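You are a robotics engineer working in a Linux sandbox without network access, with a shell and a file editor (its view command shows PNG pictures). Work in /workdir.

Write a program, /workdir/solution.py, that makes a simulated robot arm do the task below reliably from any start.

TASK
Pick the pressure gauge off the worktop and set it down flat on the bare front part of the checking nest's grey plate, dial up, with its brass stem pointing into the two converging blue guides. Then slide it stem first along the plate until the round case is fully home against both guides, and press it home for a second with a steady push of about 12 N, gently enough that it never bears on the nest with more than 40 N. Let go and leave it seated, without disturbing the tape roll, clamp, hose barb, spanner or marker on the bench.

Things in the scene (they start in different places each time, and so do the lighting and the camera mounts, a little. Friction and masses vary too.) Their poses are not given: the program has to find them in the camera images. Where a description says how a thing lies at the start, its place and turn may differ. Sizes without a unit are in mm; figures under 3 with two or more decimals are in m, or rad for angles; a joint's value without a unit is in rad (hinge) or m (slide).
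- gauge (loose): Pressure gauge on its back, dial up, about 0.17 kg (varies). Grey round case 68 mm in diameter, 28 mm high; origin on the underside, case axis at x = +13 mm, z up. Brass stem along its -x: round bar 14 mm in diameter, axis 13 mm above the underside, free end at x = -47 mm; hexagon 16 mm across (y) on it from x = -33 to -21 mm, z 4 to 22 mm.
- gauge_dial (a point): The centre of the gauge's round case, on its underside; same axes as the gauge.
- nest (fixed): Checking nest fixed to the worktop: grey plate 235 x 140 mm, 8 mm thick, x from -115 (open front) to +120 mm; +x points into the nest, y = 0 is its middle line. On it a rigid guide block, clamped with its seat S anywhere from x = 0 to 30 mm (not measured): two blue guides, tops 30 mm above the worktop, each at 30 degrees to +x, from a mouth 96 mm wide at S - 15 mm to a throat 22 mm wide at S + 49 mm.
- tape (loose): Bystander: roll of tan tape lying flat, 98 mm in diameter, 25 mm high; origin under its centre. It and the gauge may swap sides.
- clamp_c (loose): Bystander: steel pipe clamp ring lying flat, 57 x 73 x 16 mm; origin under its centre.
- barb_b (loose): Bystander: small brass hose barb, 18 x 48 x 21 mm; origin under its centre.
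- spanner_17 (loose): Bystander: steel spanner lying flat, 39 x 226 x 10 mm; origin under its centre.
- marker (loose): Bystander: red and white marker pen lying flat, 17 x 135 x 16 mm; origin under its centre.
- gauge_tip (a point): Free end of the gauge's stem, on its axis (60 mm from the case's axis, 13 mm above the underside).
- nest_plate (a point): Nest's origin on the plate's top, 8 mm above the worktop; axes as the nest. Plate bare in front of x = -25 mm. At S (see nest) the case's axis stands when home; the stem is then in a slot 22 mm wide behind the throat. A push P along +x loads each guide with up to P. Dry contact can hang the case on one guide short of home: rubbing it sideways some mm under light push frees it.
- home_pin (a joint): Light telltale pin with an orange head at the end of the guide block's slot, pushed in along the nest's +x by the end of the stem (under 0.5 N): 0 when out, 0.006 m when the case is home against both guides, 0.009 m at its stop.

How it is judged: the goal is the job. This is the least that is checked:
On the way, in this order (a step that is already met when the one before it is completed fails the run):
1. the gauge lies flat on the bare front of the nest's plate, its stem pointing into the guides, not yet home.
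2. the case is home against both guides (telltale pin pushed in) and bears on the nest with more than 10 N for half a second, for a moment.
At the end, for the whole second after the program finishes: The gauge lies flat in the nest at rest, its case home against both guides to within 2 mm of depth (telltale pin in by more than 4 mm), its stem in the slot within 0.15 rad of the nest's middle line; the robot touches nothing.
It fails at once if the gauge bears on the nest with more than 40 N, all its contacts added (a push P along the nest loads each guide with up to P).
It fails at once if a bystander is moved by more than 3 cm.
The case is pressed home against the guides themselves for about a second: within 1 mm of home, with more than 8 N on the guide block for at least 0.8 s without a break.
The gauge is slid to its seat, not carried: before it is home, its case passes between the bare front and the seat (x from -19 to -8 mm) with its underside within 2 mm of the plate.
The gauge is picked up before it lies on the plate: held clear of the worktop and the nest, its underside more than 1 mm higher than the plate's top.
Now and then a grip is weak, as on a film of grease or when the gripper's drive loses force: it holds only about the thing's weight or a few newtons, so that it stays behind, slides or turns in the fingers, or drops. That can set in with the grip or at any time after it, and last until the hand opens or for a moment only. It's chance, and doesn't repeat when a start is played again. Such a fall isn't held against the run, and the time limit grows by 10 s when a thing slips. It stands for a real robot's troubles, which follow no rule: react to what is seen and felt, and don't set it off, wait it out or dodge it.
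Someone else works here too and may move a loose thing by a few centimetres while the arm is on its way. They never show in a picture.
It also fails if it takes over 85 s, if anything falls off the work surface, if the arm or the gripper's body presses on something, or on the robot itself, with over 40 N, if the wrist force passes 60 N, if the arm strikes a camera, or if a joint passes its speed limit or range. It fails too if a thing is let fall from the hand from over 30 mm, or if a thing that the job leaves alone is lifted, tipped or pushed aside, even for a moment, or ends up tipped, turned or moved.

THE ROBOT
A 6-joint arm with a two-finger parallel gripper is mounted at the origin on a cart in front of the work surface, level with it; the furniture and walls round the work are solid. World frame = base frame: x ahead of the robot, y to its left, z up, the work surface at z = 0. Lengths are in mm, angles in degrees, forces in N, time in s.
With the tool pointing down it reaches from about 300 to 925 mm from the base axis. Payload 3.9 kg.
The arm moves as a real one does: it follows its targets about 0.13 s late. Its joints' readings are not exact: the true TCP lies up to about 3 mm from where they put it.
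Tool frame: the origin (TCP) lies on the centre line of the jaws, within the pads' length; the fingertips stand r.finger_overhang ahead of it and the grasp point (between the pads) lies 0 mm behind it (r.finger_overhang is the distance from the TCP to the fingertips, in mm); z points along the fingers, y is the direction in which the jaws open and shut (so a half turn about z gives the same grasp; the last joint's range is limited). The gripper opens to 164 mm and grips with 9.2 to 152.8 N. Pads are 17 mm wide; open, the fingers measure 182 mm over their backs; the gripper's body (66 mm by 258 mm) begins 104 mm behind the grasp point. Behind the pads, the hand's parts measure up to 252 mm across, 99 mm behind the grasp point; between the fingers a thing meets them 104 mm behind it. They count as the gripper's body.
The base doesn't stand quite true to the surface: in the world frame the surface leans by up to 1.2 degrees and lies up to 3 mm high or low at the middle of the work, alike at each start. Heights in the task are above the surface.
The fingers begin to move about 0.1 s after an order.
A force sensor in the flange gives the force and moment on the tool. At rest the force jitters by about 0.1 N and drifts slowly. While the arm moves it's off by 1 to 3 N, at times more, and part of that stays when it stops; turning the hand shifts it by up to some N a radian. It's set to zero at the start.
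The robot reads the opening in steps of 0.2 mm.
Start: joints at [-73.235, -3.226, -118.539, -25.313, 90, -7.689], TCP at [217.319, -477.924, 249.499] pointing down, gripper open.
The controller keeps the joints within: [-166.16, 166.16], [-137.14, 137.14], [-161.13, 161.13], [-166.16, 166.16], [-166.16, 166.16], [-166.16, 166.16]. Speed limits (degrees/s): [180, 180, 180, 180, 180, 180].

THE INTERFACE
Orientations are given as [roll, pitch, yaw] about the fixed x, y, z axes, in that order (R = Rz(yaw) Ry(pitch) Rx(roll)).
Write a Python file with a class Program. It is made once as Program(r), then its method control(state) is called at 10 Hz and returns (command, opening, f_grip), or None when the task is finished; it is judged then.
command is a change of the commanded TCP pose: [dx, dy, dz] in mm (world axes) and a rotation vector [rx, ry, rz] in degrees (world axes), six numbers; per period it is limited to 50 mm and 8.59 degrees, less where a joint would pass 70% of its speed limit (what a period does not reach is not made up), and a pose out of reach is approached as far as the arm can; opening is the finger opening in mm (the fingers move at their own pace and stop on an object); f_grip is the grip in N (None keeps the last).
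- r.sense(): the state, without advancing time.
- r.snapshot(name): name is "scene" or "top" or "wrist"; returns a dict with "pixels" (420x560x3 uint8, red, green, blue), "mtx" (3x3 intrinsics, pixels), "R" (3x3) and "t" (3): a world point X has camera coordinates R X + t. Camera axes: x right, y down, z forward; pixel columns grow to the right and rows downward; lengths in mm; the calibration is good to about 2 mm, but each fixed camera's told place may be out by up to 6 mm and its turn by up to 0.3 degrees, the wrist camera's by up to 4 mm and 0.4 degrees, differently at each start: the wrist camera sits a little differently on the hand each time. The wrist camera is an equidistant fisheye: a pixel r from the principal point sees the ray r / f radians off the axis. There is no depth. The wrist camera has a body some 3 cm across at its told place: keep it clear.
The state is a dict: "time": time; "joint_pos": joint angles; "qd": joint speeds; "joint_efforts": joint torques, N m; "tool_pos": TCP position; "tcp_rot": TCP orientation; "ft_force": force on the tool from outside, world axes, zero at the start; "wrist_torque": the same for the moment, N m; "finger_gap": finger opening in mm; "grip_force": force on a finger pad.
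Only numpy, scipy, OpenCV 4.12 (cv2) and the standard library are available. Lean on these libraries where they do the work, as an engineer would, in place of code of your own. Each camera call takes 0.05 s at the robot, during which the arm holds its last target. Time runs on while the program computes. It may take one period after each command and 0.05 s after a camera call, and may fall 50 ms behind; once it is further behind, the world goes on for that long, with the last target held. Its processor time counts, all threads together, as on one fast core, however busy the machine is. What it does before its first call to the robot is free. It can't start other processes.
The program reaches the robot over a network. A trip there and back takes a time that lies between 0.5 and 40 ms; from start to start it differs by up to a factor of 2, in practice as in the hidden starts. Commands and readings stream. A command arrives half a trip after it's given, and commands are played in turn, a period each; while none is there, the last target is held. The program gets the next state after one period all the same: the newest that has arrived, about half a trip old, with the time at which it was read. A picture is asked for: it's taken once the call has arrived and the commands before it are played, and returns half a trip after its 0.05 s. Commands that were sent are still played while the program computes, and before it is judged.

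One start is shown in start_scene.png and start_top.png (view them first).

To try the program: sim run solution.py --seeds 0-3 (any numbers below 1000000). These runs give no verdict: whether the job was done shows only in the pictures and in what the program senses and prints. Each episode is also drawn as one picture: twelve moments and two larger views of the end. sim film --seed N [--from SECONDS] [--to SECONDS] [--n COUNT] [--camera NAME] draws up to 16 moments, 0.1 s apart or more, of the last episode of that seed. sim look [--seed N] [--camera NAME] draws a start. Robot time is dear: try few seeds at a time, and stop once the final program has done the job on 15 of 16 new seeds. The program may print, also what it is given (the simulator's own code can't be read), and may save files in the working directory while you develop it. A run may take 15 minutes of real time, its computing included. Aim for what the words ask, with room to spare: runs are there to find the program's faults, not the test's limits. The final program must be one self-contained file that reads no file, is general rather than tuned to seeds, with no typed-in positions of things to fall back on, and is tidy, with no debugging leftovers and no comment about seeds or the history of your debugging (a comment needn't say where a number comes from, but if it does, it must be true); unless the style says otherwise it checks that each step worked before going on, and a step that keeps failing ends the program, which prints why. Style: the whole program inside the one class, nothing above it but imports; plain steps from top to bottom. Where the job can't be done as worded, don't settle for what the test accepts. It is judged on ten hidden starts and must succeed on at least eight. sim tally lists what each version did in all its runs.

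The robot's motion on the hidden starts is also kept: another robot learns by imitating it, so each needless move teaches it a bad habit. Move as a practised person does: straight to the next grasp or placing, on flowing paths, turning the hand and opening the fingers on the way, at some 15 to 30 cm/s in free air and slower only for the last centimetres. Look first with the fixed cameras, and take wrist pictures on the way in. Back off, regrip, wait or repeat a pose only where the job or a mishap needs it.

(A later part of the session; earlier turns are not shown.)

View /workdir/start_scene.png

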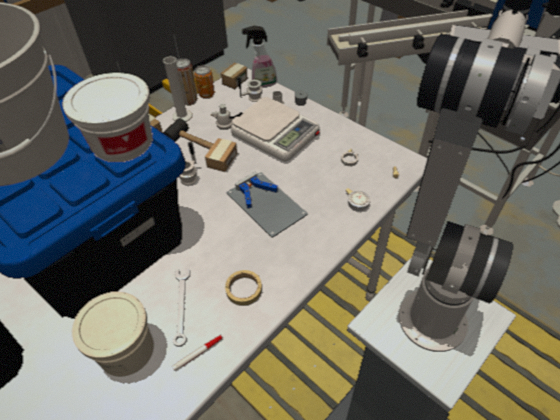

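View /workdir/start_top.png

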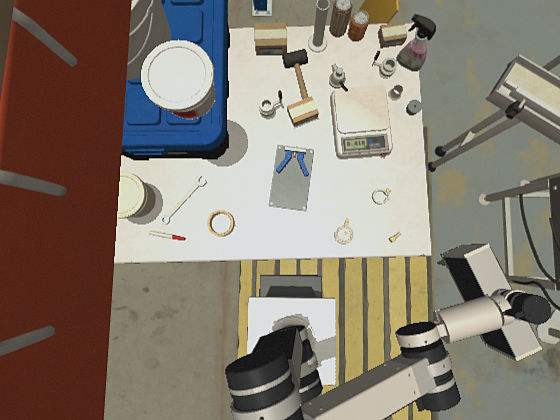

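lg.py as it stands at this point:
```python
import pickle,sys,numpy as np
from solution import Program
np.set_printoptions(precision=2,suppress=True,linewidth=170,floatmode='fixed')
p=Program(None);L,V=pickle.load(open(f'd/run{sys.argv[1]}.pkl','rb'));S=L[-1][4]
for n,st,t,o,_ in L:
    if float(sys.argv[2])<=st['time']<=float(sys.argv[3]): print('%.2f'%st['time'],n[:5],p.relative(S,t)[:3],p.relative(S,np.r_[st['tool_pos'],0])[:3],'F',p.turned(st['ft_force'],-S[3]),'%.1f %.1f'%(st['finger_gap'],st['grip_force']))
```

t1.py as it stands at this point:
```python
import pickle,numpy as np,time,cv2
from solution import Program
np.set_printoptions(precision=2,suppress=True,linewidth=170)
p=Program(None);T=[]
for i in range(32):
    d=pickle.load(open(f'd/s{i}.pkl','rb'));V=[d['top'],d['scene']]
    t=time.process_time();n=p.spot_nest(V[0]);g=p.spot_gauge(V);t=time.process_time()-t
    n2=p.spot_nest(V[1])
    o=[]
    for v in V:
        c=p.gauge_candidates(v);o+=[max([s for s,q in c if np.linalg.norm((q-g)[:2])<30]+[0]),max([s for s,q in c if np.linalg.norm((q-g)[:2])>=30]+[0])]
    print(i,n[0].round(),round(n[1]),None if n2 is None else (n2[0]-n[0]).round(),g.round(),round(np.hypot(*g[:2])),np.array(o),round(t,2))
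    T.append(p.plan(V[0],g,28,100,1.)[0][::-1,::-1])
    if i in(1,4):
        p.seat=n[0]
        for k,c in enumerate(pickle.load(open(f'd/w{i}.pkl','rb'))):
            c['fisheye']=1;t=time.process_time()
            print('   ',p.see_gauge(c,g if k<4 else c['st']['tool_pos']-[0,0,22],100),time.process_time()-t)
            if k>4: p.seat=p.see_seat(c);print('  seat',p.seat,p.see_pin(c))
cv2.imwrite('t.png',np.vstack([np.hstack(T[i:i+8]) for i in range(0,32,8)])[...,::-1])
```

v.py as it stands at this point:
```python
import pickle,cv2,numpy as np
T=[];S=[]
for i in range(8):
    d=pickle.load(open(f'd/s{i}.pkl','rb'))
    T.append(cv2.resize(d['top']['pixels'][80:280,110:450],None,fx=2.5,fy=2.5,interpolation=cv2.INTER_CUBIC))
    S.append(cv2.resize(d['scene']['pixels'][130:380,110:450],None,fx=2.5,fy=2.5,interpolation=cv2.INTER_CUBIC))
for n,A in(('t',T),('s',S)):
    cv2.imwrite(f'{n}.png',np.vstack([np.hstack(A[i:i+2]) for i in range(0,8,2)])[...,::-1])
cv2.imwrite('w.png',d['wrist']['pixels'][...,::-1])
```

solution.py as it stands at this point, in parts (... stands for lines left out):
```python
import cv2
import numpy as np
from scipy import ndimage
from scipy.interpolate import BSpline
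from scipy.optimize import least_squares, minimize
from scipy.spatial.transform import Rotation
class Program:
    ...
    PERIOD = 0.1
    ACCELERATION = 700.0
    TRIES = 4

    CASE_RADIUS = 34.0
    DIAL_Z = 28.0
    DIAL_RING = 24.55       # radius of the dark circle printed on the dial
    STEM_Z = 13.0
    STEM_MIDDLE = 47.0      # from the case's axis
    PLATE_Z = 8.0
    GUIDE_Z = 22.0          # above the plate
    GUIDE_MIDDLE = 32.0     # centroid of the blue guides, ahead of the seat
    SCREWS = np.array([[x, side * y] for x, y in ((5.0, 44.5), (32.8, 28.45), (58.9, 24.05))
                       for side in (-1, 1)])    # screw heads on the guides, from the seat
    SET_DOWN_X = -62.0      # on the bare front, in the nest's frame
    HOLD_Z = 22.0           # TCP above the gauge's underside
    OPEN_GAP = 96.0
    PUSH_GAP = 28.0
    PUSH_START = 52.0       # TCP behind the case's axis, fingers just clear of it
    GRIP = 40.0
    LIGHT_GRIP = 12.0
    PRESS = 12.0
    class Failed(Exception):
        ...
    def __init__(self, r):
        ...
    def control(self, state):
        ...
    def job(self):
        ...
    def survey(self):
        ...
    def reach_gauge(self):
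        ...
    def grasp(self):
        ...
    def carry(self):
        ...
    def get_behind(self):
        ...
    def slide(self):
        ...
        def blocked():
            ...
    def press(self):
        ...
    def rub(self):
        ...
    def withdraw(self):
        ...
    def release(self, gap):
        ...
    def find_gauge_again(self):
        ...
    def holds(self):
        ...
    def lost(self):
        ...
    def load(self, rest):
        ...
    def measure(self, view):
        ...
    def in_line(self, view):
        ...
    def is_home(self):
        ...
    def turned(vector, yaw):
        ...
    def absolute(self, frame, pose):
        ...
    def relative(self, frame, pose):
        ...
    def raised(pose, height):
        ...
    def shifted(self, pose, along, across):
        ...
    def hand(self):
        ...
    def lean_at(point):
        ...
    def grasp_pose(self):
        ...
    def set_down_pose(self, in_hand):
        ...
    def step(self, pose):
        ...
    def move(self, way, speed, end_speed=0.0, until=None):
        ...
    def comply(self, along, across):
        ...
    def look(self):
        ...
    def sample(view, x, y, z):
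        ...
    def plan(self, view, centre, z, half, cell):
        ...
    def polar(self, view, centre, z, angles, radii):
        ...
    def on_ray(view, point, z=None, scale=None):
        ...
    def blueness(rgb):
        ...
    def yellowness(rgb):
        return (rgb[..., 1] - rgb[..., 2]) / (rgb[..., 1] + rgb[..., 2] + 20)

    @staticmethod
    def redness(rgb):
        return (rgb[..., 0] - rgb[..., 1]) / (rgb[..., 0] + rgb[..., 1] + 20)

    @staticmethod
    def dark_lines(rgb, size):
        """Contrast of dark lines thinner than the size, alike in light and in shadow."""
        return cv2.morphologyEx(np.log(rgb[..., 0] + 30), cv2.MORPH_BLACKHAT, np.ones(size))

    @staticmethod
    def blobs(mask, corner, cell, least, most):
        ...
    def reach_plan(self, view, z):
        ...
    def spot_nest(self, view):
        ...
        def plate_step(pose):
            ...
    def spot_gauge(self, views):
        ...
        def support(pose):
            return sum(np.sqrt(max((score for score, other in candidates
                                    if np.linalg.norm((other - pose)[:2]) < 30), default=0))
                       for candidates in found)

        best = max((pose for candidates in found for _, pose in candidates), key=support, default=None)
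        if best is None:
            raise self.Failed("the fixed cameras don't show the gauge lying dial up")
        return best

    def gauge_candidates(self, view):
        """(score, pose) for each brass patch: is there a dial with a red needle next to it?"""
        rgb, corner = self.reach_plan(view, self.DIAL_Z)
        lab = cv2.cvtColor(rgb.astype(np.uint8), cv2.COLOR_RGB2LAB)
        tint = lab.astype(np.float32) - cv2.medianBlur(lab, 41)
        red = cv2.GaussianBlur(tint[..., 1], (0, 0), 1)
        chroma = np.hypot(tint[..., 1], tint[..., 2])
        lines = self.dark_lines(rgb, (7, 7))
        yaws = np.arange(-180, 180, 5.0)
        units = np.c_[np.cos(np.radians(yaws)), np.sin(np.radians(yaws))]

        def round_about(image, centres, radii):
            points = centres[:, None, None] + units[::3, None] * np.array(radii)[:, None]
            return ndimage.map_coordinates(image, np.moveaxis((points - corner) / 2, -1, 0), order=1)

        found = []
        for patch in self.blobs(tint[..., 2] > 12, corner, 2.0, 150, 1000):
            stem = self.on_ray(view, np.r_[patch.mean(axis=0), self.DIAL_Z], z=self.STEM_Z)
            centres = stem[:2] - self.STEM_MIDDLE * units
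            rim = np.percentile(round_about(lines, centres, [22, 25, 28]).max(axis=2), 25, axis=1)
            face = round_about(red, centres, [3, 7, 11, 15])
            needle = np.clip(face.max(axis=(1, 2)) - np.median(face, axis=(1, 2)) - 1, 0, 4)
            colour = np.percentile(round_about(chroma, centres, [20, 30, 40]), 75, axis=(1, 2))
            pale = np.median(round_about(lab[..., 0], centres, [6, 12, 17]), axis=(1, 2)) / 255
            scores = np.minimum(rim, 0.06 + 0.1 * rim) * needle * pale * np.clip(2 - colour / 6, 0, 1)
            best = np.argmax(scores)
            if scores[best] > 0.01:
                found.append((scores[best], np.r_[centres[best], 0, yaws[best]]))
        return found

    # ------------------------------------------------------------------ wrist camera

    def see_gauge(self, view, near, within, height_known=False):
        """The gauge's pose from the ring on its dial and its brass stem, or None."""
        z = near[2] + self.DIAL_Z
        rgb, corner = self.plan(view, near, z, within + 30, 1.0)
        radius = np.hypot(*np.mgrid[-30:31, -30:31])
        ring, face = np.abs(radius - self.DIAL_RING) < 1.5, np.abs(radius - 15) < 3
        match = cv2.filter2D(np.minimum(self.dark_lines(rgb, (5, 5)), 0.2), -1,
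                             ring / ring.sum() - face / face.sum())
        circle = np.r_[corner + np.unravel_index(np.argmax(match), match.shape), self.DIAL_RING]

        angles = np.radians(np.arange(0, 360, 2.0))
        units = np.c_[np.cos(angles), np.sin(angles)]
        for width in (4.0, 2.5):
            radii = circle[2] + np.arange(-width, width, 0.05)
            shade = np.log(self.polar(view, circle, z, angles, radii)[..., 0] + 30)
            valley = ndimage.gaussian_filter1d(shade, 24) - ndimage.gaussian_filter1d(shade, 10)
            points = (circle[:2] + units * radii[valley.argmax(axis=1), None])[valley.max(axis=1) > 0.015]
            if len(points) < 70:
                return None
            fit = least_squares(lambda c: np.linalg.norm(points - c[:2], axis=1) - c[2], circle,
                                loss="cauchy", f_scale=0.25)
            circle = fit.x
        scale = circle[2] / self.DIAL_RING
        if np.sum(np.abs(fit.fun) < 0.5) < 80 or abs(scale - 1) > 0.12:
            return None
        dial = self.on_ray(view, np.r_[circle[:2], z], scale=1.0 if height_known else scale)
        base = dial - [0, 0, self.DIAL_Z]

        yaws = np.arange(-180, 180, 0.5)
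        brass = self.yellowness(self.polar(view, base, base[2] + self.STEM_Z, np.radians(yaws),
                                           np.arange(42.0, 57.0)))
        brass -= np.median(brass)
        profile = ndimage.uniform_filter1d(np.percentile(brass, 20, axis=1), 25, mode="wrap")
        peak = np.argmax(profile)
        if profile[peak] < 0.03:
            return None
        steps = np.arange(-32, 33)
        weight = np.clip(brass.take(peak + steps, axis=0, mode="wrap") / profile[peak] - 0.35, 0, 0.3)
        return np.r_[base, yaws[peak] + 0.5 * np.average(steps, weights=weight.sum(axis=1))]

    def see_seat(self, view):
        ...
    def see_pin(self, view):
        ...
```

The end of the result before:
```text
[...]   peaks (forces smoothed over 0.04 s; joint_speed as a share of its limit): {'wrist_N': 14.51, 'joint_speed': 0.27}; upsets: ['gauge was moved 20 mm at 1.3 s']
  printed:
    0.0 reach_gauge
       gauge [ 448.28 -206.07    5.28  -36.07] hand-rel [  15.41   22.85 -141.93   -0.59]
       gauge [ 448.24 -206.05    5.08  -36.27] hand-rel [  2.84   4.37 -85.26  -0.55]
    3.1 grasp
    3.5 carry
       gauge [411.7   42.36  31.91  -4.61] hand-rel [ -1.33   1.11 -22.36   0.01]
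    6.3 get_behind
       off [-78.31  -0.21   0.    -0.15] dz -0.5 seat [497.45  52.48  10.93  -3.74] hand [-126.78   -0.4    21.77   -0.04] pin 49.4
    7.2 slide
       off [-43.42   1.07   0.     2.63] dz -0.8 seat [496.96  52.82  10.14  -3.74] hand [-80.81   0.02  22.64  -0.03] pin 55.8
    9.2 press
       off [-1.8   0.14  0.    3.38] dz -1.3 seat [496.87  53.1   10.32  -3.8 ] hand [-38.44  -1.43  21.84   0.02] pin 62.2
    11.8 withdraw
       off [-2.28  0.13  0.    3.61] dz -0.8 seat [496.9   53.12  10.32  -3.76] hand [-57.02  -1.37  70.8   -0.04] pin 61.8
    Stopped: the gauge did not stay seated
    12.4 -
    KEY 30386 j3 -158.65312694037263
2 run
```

```bash
cd /workdir; python3 lg.py 16 2 13; python3 lg.py 0 9 11.5
cat > vw.py <<'E'
import pickle,cv2,numpy as np,sys
A=[]
for i in sys.argv[1:]:
    L,V=pickle.load(open(f'd/run{i}.pkl','rb'))
    for v in V:
        im=cv2.resize(v['pixels'][10:290,150:410],None,fx=1.5,fy=1.5,interpolation=2);cv2.putText(im,'%s %.1f'%(i,v['time']),(5,20),0,.7,(255,0,0),2);A.append(im)
while len(A)%4:A.append(A[0]*0)
cv2.imwrite('w.png',np.vstack([np.hstack(A[i:i+4]) for i in range(0,len(A),4)])[...,::-1])
E
python3 vw.py 16
```

View /workdir/w.png

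```text
2.04 reach [ -47.99 -266.36  103.65] [ -58.20 -275.65  142.49] F [3.47 2.56 0.06] 95.9 0.0
2.23 reach [ -41.43 -264.84   89.01] [ -54.05 -268.04  119.68] F [0.68 1.00 0.81] 95.9 0.0
2.33 reach [ -35.03 -263.36   74.72] [ -49.84 -267.26  111.18] F [1.44 1.19 1.72] 95.9 0.0
2.42 reach [ -30.66 -262.35   64.96] [ -44.15 -265.98   98.36] F [1.10 0.74 0.42] 95.9 0.0
2.52 reach [ -30.68 -262.35   54.18] [ -38.10 -264.50   84.34] F [ 2.35  0.87 -0.18] 95.9 0.0
2.71 reach [ -30.70 -262.34   42.26] [ -31.39 -262.61   67.50] F [2.29 0.66 0.72] 95.9 0.0
2.81 reach [ -30.71 -262.34   30.33] [ -30.14 -262.79   60.45] F [1.84 0.85 0.71] 95.9 0.0
2.91 reach [ -30.71 -262.34   20.22] [ -30.00 -262.78   49.87] F [2.82 0.78 0.96] 95.9 0.0
3.01 reach [ -30.71 -262.34   16.76] [ -30.13 -262.70   38.16] F [ 1.62  0.92 -0.27] 95.9 0.0
3.11 grasp [ -30.71 -262.34   16.76] [ -30.25 -262.69   27.45] F [ 1.61  1.02 -0.85] 95.9 0.0
3.21 grasp [ -30.71 -262.34   16.76] [ -30.48 -262.54   20.69] F [ 1.19  0.22 -0.34] 95.9 0.0
3.31 grasp [ -30.71 -262.34   16.76] [ -30.44 -262.56   18.29] F [ 1.98  0.78 -0.25] 90.9 0.0
3.41 grasp [ -30.71 -262.34   16.76] [ -30.34 -262.62   17.76] F [1.84 0.63 0.58] 77.5 0.0
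3.51 carry [ -30.73 -262.28   20.15] [ -30.31 -262.70   17.66] F [1.74 0.78 1.18] 67.3 40.0
3.61 carry [ -30.94 -261.28   30.20] [ -30.25 -262.69   17.66] F [1.92 0.70 1.21] 67.3 40.0
3.71 carry [ -32.44 -254.20   44.57] [ -31.26 -262.11   18.64] F [ 2.02  0.19 -3.03] 67.3 40.0
3.81 carry [ -36.65 -234.44   47.24] [ -32.28 -261.24   24.90] F [ 1.77 -0.70 -3.73] 67.3 40.0
3.91 carry [ -41.21 -212.99   46.91] [ -32.58 -257.08   36.53] F [ 1.47 -3.14 -1.58] 67.3 40.0
4.01 carry [ -45.77 -191.54   46.57] [ -33.74 -244.59   45.12] F [ 2.11 -1.57 -0.27] 67.3 40.0
4.11 carry [ -50.33 -170.09   46.23] [ -38.38 -225.02   46.81] F [ 1.24 -0.44 -1.51] 67.3 40.0
4.21 carry [ -54.89 -148.64   45.90] [ -43.07 -203.83   46.80] F [ 2.71  0.13 -2.14] 67.3 40.0
4.31 carry [ -59.45 -127.20   45.56] [ -47.64 -182.42   46.51] F [ 2.59  0.53 -1.54] 67.3 40.0
4.41 carry [ -64.02 -105.75   45.22] [ -52.20 -161.00   46.18] F [ 1.76  0.22 -1.59] 67.3 40.0
4.51 carry [-68.58 -84.30  44.89] [ -56.76 -139.57   45.86] F [ 2.88  0.39 -1.61] 67.3 40.0
4.61 carry [-73.14 -62.85  44.55] [ -61.30 -118.15   45.54] F [ 2.18 -0.20 -2.79] 67.3 40.0
4.71 carry [-77.68 -41.52  44.22] [-65.83 -96.75  45.20] F [ 2.73  1.46 -2.02] 67.3 40.0
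4.81 carry [-81.35 -24.22  43.95] [-70.42 -75.35  44.86] F [ 3.79  1.85 -1.15] 67.3 40.0
4.91 carry [-83.76 -12.91  43.77] [-74.99 -54.09  44.50] F [ 3.13  1.98 -2.04] 67.3 40.0
5.01 carry [-84.97  -7.24  43.68] [-79.05 -35.23  44.24] F [ 2.86  3.11 -3.00] 67.3 40.0
5.11 carry [-82.67  -5.15  40.05] [-82.26 -20.96  43.99] F [ 2.57  3.43 -2.01] 67.3 40.0
5.29 carry [-79.89  -2.62  33.76] [-84.57  -8.96  44.04] F [ 3.06  2.48 -1.10] 67.3 40.0
5.39 carry [-78.61  -1.45  27.40] [-84.03  -6.81  41.97] F [ 2.66  1.73 -1.30] 67.3 40.0
5.49 carry [-78.51  -1.36  25.05] [-81.68  -4.55  37.28] F [ 3.60  2.11 -1.31] 67.3 40.0
5.59 carry [-78.51  -1.36  24.31] [-79.78  -2.85  31.36] F [ 3.23  2.26 -2.26] 67.3 40.0
5.69 carry [-78.51  -1.36  23.53] [-78.61  -2.09  27.39] F [ 3.43  2.49 -2.02] 67.7 12.0
5.79 carry [-78.51  -1.36  22.75] [-77.86  -1.90  25.73] F [ 3.25  1.93 -1.57] 67.7 12.0
5.89 carry [-78.51  -1.36  21.97] [-77.78  -1.79  24.80] F [ 3.56  2.29 -1.83] 67.7 12.0
5.99 carry [-78.51  -1.36  21.19] [-77.96  -1.75  23.91] F [ 3.01  2.43 -1.61] 67.7 12.0
6.09 carry [-78.51  -1.36  20.41] [-78.11  -1.76  23.05] F [ 3.21  2.45 -1.63] 67.7 12.0
6.19 carry [-78.51  -1.36  19.63] [-78.23  -1.78  22.19] F [ 2.95  2.40 -1.67] 67.7 12.0
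6.29 get_b [-78.51  -1.36  21.91] [-77.57  -1.70  21.91] F [1.10 2.70 9.95] 67.7 12.0
6.39 get_b [-78.51  -1.36  21.91] [-76.77  -1.69  21.89] F [ 0.43  1.97 14.84] 67.3 40.0
6.49 get_b [-80.85  -1.33  21.91] [-77.82  -1.67  21.63] F [ 3.19  2.35 -0.35] 72.5 0.0
6.59 get_b [-87.85  -1.22  21.91] [-78.48  -1.68  21.91] F [3.60 2.63 0.12] 79.0 0.0
6.69 get_b [-98.90  -1.05  21.91] [-79.74  -1.75  22.21] F [ 4.34  1.95 -0.28] 79.9 0.0
6.79 get_b [-110.51   -0.88   21.91] [-84.63  -1.78  22.24] F [ 4.30  2.22 -0.08] 80.1 0.0
6.89 get_b [-121.56   -0.71   21.91] [-93.32  -1.65  22.28] F [ 4.14  2.21 -0.19] 79.4 0.0
6.99 get_b [-128.56   -0.61   21.91] [-103.98   -1.45   22.34] F [ 4.39  2.43 -0.32] 74.6 0.0
7.09 get_b [-130.90   -0.57   21.91] [-114.99   -1.31   22.33] F [ 3.62  2.43 -0.67] 67.1 0.0
7.19 slide [-128.51   -0.56   21.91] [-123.74   -1.13   22.35] F [ 2.42  2.41 -0.98] 53.4 0.0
7.38 slide [-122.57   -0.54   21.91] [-130.05   -0.99   22.40] F [3.57 2.21 0.05] 29.7 0.0
7.48 slide [-116.42   -0.51   21.91] [-129.17   -0.95   22.53] F [ 2.63  2.29 -0.30] 28.2 0.0
7.58 slide [-110.27   -0.49   21.91] [-124.92   -0.70   22.65] F [ 2.20  1.87 -0.02] 28.0 0.0
7.68 slide [-104.11   -0.46   21.91] [-119.32   -0.47   22.59] F [ 2.83  2.50 -0.32] 28.0 0.0
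7.78 slide [-97.96  -0.43  21.91] [-113.37   -0.44   22.50] F [ 2.60  2.22 -0.55] 28.0 0.1
7.88 slide [-91.81  -0.41  21.91] [-107.36   -0.42   22.41] F [ 2.99  1.91 -0.08] 28.0 0.1
7.98 slide [-85.66  -0.38  21.91] [-101.12   -0.39   22.45] F [ 2.57  1.68 -0.25] 28.0 0.2
8.08 slide [-79.51  -0.36  21.91] [-94.97  -0.37  22.44] F [ 2.32  2.74 -0.38] 28.0 0.2
8.18 slide [-74.59  -0.34  21.91] [-88.78  -0.34  22.45] F [2.81 2.02 0.59] 28.0 0.2
8.28 slide [-70.02  -0.52  21.91] [-82.66  -0.32  22.46] F [2.51 2.35 0.60] 28.0 0.2
8.47 slide [-65.38  -0.70  21.91] [-75.28  -0.33  22.36] F [2.51 2.55 0.41] 28.0 0.2
8.57 slide [-60.74  -0.86  21.91] [-72.86  -0.39  22.28] F [1.98 2.07 0.13] 28.0 0.2
8.67 slide [-56.10  -1.02  21.91] [-68.52  -0.36  22.00] F [2.35 2.14 0.95] 28.0 0.2
8.77 slide [-51.46  -1.16  21.91] [-63.70  -0.58  22.02] F [3.19 2.00 1.03] 28.0 0.2
8.87 slide [-46.82  -1.27  21.91] [-58.85  -0.90  22.14] F [3.46 2.02 0.66] 28.0 0.2
8.97 slide [-42.17  -1.35  21.91] [-54.14  -1.20  22.19] F [3.01 2.34 0.29] 28.0 0.2
9.07 slide [-39.31  -1.36  21.91] [-49.37  -1.46  22.26] F [ 3.32  3.11 -0.16] 28.0 0.2
9.17 press [-39.13  -1.36  21.91] [-44.74  -1.65  22.30] F [2.89 2.28 0.78] 28.0 0.2
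9.27 press [-38.94  -1.37  21.91] [-41.12  -1.74  22.34] F [3.34 2.33 0.52] 28.0 0.2
9.37 press [-38.77  -1.34  21.91] [-39.74  -1.73  22.25] F [1.64 3.76 0.62] 28.0 1.1
9.47 press [-38.62  -1.30  21.91] [-39.34  -1.67  22.18] F [0.71 4.36 0.74] 28.0 1.4
9.57 press [-38.48  -1.26  21.91] [-39.11  -1.64  22.17] F [-0.22  4.13  0.97] 28.0 1.8
9.67 press [-38.36  -1.22  21.91] [-38.96  -1.61  22.16] F [-1.69  4.43  1.22] 28.0 2.4
9.77 press [-38.26  -1.18  21.91] [-38.92  -1.58  22.09] F [-2.64  4.31  1.86] 28.0 2.9
9.87 press [-38.16  -1.14  21.91] [-38.84  -1.58  22.07] F [-3.27  4.51  2.70] 28.0 3.2
9.97 press [-38.08  -1.09  21.91] [-38.77  -1.61  22.05] F [-3.98  4.46  3.09] 28.0 3.6
10.07 press [-38.01  -1.06  21.91] [-38.75  -1.58  22.02] F [-4.84  4.15  3.62] 28.0 3.8
10.17 press [-37.95  -1.02  21.91] [-38.73  -1.58  21.99] F [-5.24  4.26  3.84] 28.0 4.1
10.27 press [-37.89  -0.98  21.91] [-38.69  -1.60  21.96] F [-5.74  4.59  4.61] 28.0 4.3
10.37 press [-37.84  -0.94  21.91] [-38.68  -1.59  21.91] F [-6.07  4.35  4.71] 28.0 4.6
10.47 press [-37.80  -0.89  21.91] [-38.62  -1.62  21.93] F [-6.68  4.44  5.22] 28.0 4.8
10.57 press [-37.76  -0.85  21.91] [-38.67  -1.57  21.89] F [-7.14  4.38  5.46] 28.0 4.9
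10.67 press [-37.73  -0.81  21.91] [-38.55  -1.56  21.92] F [-7.57  4.49  5.84] 28.0 5.1
10.77 press [-37.71  -0.77  21.91] [-38.55  -1.57  21.91] F [-7.77  4.40  6.11] 28.0 5.3
10.87 press [-37.69  -0.73  21.91] [-38.60  -1.60  21.86] F [-8.10  4.52  6.35] 28.0 5.4
10.97 press [-37.67  -0.68  21.91] [-38.52  -1.57  21.88] F [-8.32  4.56  6.61] 28.0 5.5
11.07 press [-37.66  -0.64  21.91] [-38.57  -1.59  21.84] F [-8.50  4.44  6.83] 28.0 5.6
11.17 press [-37.64  -0.60  21.91] [-38.51  -1.56  21.86] F [-8.65  4.32  7.10] 28.0 5.6
11.27 press [-37.63  -0.56  21.91] [-38.50  -1.52  21.86] F [-8.45  4.11  7.03] 28.0 5.7
11.37 press [-37.62  -0.54  21.91] [-38.53  -1.52  21.84] F [-8.92  3.67  7.28] 28.0 5.7
11.47 press [-37.61  -0.52  21.91] [-38.50  -1.47  21.87] F [-9.03  3.49  7.27] 28.0 5.7
11.57 press [-37.60  -0.50  21.91] [-38.49  -1.47  21.84] F [-8.94  3.00  7.49] 28.0 5.8
11.67 press [-37.60  -0.49  21.91] [-38.53  -1.48  21.81] F [-9.32  3.02  7.52] 28.0 5.8
11.77 withd [-40.87  -0.49  22.95] [-38.47  -1.46  21.85] F [-9.39  2.75  7.22] 28.0 5.8
11.95 withd [-47.12  -0.48  31.19] [-38.49  -1.43  21.90] F [-9.54  2.89  5.55] 28.0 6.0
12.05 withd [-52.88  -0.48  46.94] [-39.16  -1.43  23.01] F [ 1.68  3.27 -1.95] 28.0 0.9
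12.15 withd [-56.90  -0.48  63.24] [-42.45  -1.57  29.03] F [ 3.37  2.17 -1.86] 28.0 0.0
12.25 withd [-58.97  -0.48  73.48] [-47.87  -1.53  40.53] F [3.16 3.05 0.16] 28.0 0.0
12.35 withd [-59.60  -0.47  76.91] [-52.26  -1.46  55.60] F [2.43 2.63 1.49] 28.0 0.0
12.45 - [-59.60  -0.47  76.91] [-56.21  -1.42  67.83] F [2.42 2.07 1.68] 28.0 0.0
9.07 slide [-74.25  -0.63  21.71] [-92.82  -0.79  22.09] F [-7.67 -4.21 -1.53] 28.0 0.2
9.17 slide [-69.80  -0.60  21.71] [-85.04  -0.85  22.12] F [-6.95 -3.45 -1.81] 28.0 0.2
9.37 slide [-65.28  -0.56  21.71] [-74.99  -0.96  22.03] F [-7.09 -3.19 -2.24] 28.0 0.2
9.47 slide [-60.76  -0.53  21.71] [-71.71  -0.93  22.43] F [-7.14 -3.90 -1.85] 28.0 0.2
9.57 slide [-56.23  -0.50  21.71] [-67.60  -0.88  22.37] F [-7.43 -3.60 -1.57] 28.0 0.2
9.67 slide [-51.71  -0.47  21.71] [-63.23  -0.93  22.26] F [-7.63 -4.30 -1.11] 28.0 0.2
9.77 slide [-47.19  -0.45  21.71] [-58.77  -0.91  22.21] F [-7.95 -3.49 -1.27] 28.0 0.2
9.87 slide [-42.67  -0.43  21.71] [-54.27  -0.94  22.26] F [-7.59 -3.54 -1.84] 28.0 0.2
9.97 slide [-39.93  -0.43  21.71] [-49.75  -0.97  22.27] F [-8.08 -3.99 -2.18] 28.0 0.2
10.07 press [-39.75  -0.43  21.71] [-45.30  -1.03  22.21] F [-7.10 -3.25 -1.77] 28.0 0.3
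10.17 press [-39.58  -0.42  21.71] [-41.73  -0.91  22.22] F [-7.06 -3.06 -1.70] 28.0 0.3
10.27 press [-39.41  -0.41  21.71] [-40.17  -0.72  22.14] F [-8.19 -2.90 -1.58] 28.0 0.7
10.37 press [-39.27  -0.40  21.71] [-39.75  -0.60  22.08] F [-9.48 -2.90 -0.52] 28.0 1.2
10.47 press [-39.14  -0.37  21.71] [-39.59  -0.60  22.03] F [-10.36  -2.34   0.32] 28.0 1.8
10.57 press [-39.04  -0.36  21.71] [-39.47  -0.60  21.99] F [-12.02  -2.79   0.77] 28.0 2.3
10.67 press [-38.95  -0.34  21.71] [-39.45  -0.57  21.92] F [-12.79  -2.45   1.69] 28.0 2.8
10.77 press [-38.87  -0.32  21.71] [-39.30  -0.57  21.95] F [-13.75  -2.56   2.29] 28.0 3.1
10.87 press [-38.80  -0.31  21.71] [-39.29  -0.58  21.91] F [-14.27  -2.62   2.69] 28.0 3.4
10.97 press [-38.74  -0.29  21.71] [-39.28  -0.58  21.87] F [-15.04  -2.57   3.19] 28.0 3.6
11.07 press [-38.69  -0.27  21.71] [-39.21  -0.56  21.84] F [-15.49  -2.47   3.43] 28.0 3.8
11.17 press [-38.65  -0.26  21.71] [-39.20  -0.56  21.82] F [-16.22  -2.77   3.85] 28.0 4.0
11.27 press [-38.61  -0.24  21.71] [-39.17  -0.57  21.83] F [-16.47  -2.64   4.05] 28.0 4.2
11.37 press [-38.58  -0.23  21.71] [-39.18  -0.55  21.80] F [-17.13  -2.77   4.46] 28.0 4.4
11.47 press [-38.56  -0.21  21.71] [-39.16  -0.56  21.79] F [-17.37  -2.72   4.42] 28.0 4.5
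```

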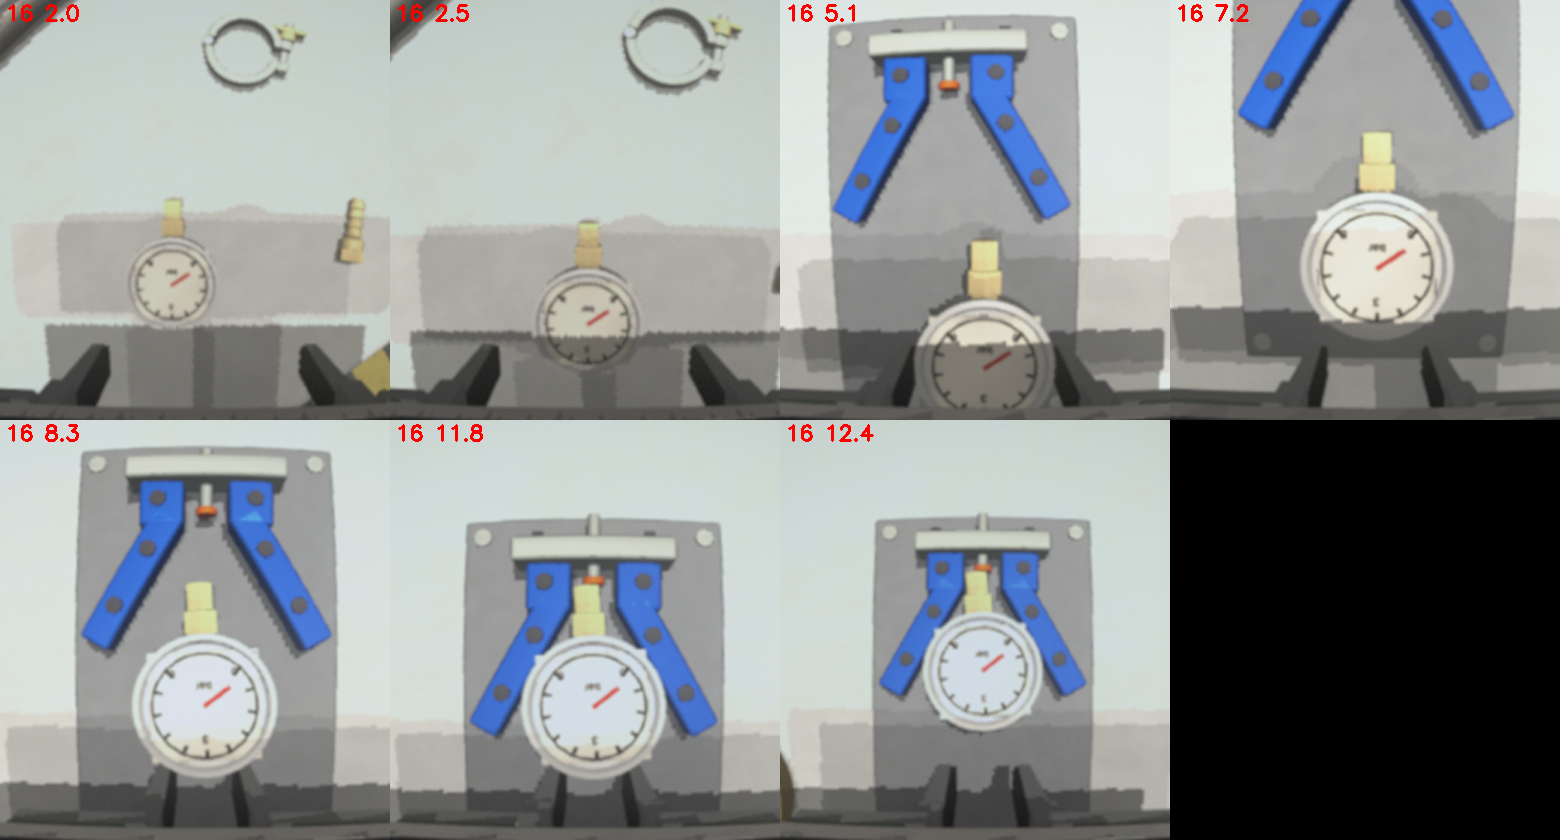

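```bash
cd /workdir; cat > t2.py <<'E'
import pickle,numpy as np,cv2
from solution import Program
p=Program(None);R=[]
for i in (5,8,9,16,22,24,31,19):
    d=pickle.load(open(f'd/s{i}.pkl','rb'));T=[]
    for v in (d['top'],d['scene']):
        c=sorted(p.gauge_candidates(v),key=lambda a:-a[0])[:4]
        for s,g in c:
            im=p.plan(v,g,28,80,.8)[0][::-1,::-1].astype('uint8').copy();cv2.putText(im,'%d %.2f %d,%d'%(i,s,*g[:2]),(2,15),0,.55,(255,0,0),2);T.append(im)
        T+=[im*0]*(4-len(c))
    R.append(np.hstack(T))
cv2.imwrite('t.png',np.vstack(R)[...,::-1])
E
python3 t2.py
```

View /workdir/t.png

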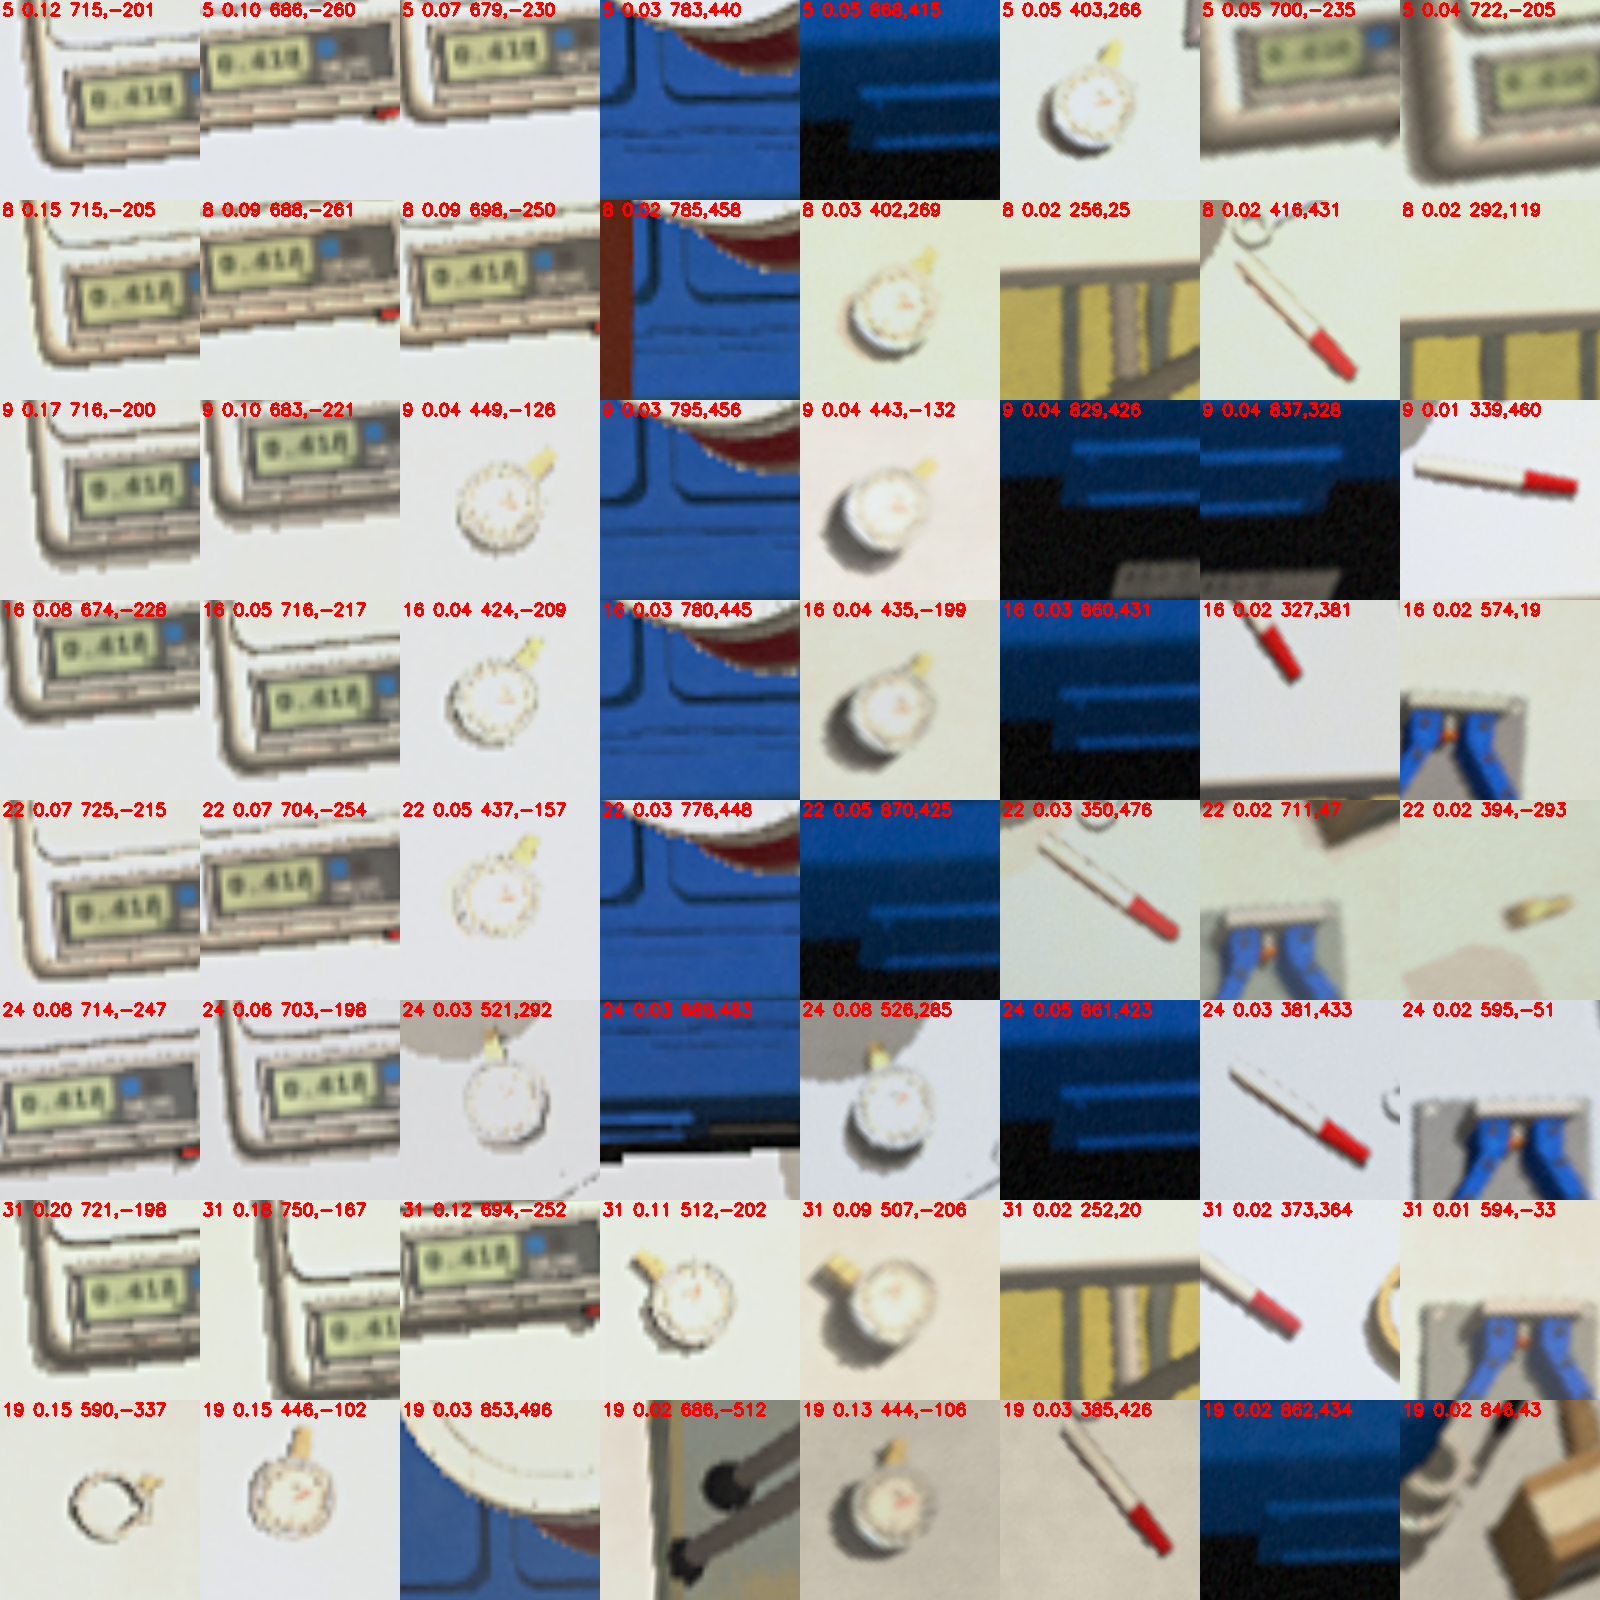

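```bash
cd /workdir; python3 - <<'E'
s=open('solution.py').read()
a=s.index('    def gauge_candidates');b=s.index('    # ------------------------------------------------------------------ wrist camera')
s=s[:a]+'''    def gauge_candidates(self, view):
        """(score, pose) for each brass patch next to a ring of ticks with a red needle in it."""
        rgb, corner = self.reach_plan(view, self.DIAL_Z)
        lab = cv2.cvtColor(rgb.astype(np.uint8), cv2.COLOR_RGB2LAB)
        brass = (cv2.subtract(lab[..., 2], cv2.medianBlur(lab[..., 2], 41)) > 11) & (lab[..., 2] > 130)
        marks = np.dstack([np.sqrt(self.dark_lines(rgb.mean(axis=2), 7) + 0.02),
                           cv2.GaussianBlur(self.redness(rgb), (0, 0), 0.7)])

        # Points of the dial as complex numbers, with the stem along the real axis.
        dial = (np.arange(-27, 28, 3)[:, None] + 1j * np.arange(-27, 28, 3)).ravel()
        dial = dial[np.abs(dial) < 27]
        needle = np.linspace(2, 14, 7) * np.exp(1j * np.radians(self.NEEDLE_YAW))
        model = np.c_[np.exp(-((np.abs(dial) - self.DIAL_RING) / 4) ** 2),
                      np.exp(-(np.abs(dial[:, None] - needle).min(axis=1) / 4) ** 2)]
        model = ((model - model.mean(axis=0)) / model.std(axis=0)).astype(np.float32)
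        turns, reaches = (grid.ravel() for grid in np.meshgrid(
            np.exp(1j * np.radians(np.arange(-180, 180, 4))), self.STEM_MIDDLE + np.arange(-6, 7, 3)))
        from_stem = (turns[:, None] * (dial - reaches[:, None])).astype(np.complex64)

        found = []
        for patch in self.blobs(brass, corner, 2.0, 120, 1100):
            stem = complex(*self.on_ray(view, np.r_[patch.mean(axis=0), self.DIAL_Z], z=self.STEM_Z)[:2])
            cells = (from_stem + (stem - complex(*corner))) / 2
            seen = cv2.split(cv2.remap(marks, cells.imag, cells.real, cv2.INTER_LINEAR))
            ring, red = (mark @ pattern / len(dial) / (mark.std(axis=1) + 1e-3)
                         for mark, pattern in zip(seen, model.T))
            scores = np.maximum(ring, 0) * (0.15 + np.maximum(red, 0))
            best = np.argmax(scores)
            if scores[best] > 0.1:
                centre = stem - turns[best] * reaches[best]
                found.append((scores[best], np.r_[centre.real, centre.imag, 0, np.angle(turns[best], deg=True)]))
        return found

'''+s[b:]
def rep(a,b):
    global s
    assert a in s,a
    s=s.replace(a,b)
rep('''    def dark_lines(rgb, size):''','''    def dark_lines(grey, size):''')
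rep('np.log(rgb[..., 0] + 30), cv2.MORPH_BLACKHAT, np.ones(size))','np.log(grey + 30), cv2.MORPH_BLACKHAT, np.ones((size, size)))')
rep('self.dark_lines(rgb, (5, 5))','self.dark_lines(rgb[..., 0], 5)')
rep("    STEM_Z = 13.0\n","    NEEDLE_YAW = -57.0      # the red needle, from the stem\n    STEM_Z = 13.0\n")
rep('''            return sum(np.sqrt(max((score for score, other in candidates
                                    if np.linalg.norm((other - pose)[:2]) < 30), default=0))
''','''            return sum(max((score for score, other in candidates
                            if np.linalg.norm((other - pose)[:2]) < 35), default=0)
''')
open('solution.py','w').write(s)
E
sed -i 's/<30/<35/;s/>=30/>=35/' t1.py; python3 t1.py 2>&1 | grep -v '^ '
```

```text
[ WARN:0@12.518] global loadsave.cpp:1063 imwrite_ Unsupported depth image for selected encoder is fallbacked to CV_8U.
0 [573.  -8.   8. -11.] 86 [-17.   5.   0.   0.] [501. 222.   0. -12.] 548 [0.58 0.19 0.59 0.23] 0.33
1 [644.  91.   8.  10.] 70 [-1.  2.  0.  1.] [ 398. -310.    0.   -4.] 505 [0.42 0.2  0.42 0.22] 0.24
2 [513.  71.   8. -10.] 79 [-15.  15.   0.   0.] [ 488. -324.    0.  -40.] 586 [0.42 0.18 0.19 0.24] 0.21
3 [613.  25.   8.   2.] 64 [-1.  9.  0.  0.] [347. 262.   0.  20.] 434 [0.63 0.17 0.62 0.21] 0.19
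4 [640. 109.   8. -10.] 80 [0. 6. 0. 1.] [377. 188.   0.  28.] 421 [0.35 0.23 0.36 0.21] 0.21
5 [564. 106.   8.  -5.] 63 [1. 6. 0. 1.] [400. 268.   0. -24.] 481 [0.27 0.21 0.33 0.18] 0.31
6 [508. -51.   8.   9.] 67 [3. 7. 0. 0.] [465. 314.   0.  12.] 561 [0.36 0.16 0.5  0.2 ] 0.27
7 [594.  48.   8.  -6.] 71 [-12.   7.   0.   0.] [ 422. -155.    0.   40.] 449 [0.42 0.2  0.36 0.22] 0.24
8 [616.  -7.   8.   6.] 87 [7. 3. 0. 0.] [398. 274.   0. -36.] 483 [0.   0.17 0.31 0.17] 0.27
9 [531.  97.   8.   6.] 84 [-15.   7.   0.   0.] [ 448. -127.    0.  -48.] 466 [0.26 0.22 0.3  0.2 ] 0.28
10 [529. -85.   8.  -8.] 77 [-2.  4.  0.  0.] [422. 217.   0.  -8.] 474 [0.56 0.16 0.54 0.21] 0.25
11 [578. -19.   8. -11.] 66 [-2.  5.  0.  1.] [431. 288.   0.  40.] 519 [0.53 0.18 0.65 0.2 ] 0.24
12 [638. -15.   8.  -7.] 73 [ 10.   6.   0. -33.] [ 384. -196.    0.   44.] 431 [0.43 0.21 0.47 0.2 ] 0.26
13 [556. -56.   8.  -5.] 65 [-11.   1.   0.   0.] [574. 149.   0.  16.] 593 [0.58 0.16 0.61 0.22] 0.27
14 [569.  61.   8.   8.] 80 [0. 5. 0. 0.] [ 546. -162.    0.   20.] 570 [0.61 0.15 0.51 0.22] 0.26
15 [538.   7.   8. -10.] 79 [-11.   2.   0.  -0.] [417. 196.   0.   0.] 461 [0.33 0.15 0.42 0.18] 0.28
16 [491.  47.   8.  -3.] 80 [-3. 16.  0.  0.] [ 425. -209.    0.  -36.] 474 [0.28 0.2  0.31 0.21] 0.29
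17 [589.   7.   8.  -3.] 71 [3. 7. 0. 1.] [ 399. -307.    0.   20.] 503 [0.33 0.16 0.34 0.19] 0.24
18 [613. 100.   8. -10.] 90 [-8. -0.  0.  0.] [ 425. -321.    0.    0.] 532 [0.54 0.15 0.45 0.22] 0.24
19 [616.  69.   8. -10.] 71 [-15.   1.   0.   0.] [447. -97.   0. -12.] 458 [0.42 0.16 0.49 0.21] 0.19
20 [512.   6.   8.   2.] 73 [-3.  3.  0.  0.] [ 452. -198.    0.   28.] 493 [0.62 0.18 0.46 0.16] 0.18
21 [605.  34.   8.  -9.] 75 [ 1. -3.  0.  0.] [490. 217.   0.  28.] 536 [0.37 0.14 0.41 0.18] 0.19
22 [628.  56.   8.   3.] 75 [-14.  13.   0.   1.] [ 438. -156.    0.  -32.] 465 [0.33 0.16 0.22 0.17] 0.2
23 [602. -50.   8.  -9.] 80 [-11.   9.   0.   0.] [ 457. -191.    0.   40.] 495 [0.5  0.16 0.53 0.18] 0.2
24 [502. -64.   8.   0.] 78 [ 0. -1.  0.  0.] [521. 291.   0.  12.] 597 [0.25 0.2  0.35 0.22] 0.2
25 [493. -42.   8.  -3.] 67 [-13.   3.   0.  -0.] [462. 161.   0. -64.] 490 [0.46 0.16 0.48 0.19] 0.22
26 [620.  23.   8.   5.] 85 [-5. 14.  0.  1.] [ 393. -257.    0.  -16.] 469 [0.47 0.15 0.41 0.2 ] 0.24
27 [505.  66.   8.  -4.] 89 [-9. 14.  0. -0.] [ 554. -128.    0.  -24.] 568 [0.34 0.18 0.33 0.19] 0.21
28 [553. -30.   8. -10.] 63 [-10.   6.   0.   0.] [360. 375.   0.  32.] 520 [0.58 0.18 0.62 0.24] 0.21
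29 [523.  24.   8.  -5.] 65 [ 5. -5.  0.  0.] [415. 180.   0. -60.] 453 [0.51 0.18 0.55 0.23] 0.21
30 [502. -29.   8.   2.] 85 [ 3.  7.  0. -0.] [544. 166.   0. -24.] 569 [0.52 0.16 0.66 0.21] 0.22
31 [511. -50.   8.  -0.] 85 [-5. -1.  0. -1.] [ 509. -199.    0.   44.] 546 [0.33 0.19 0.29 0.17] 0.21
```

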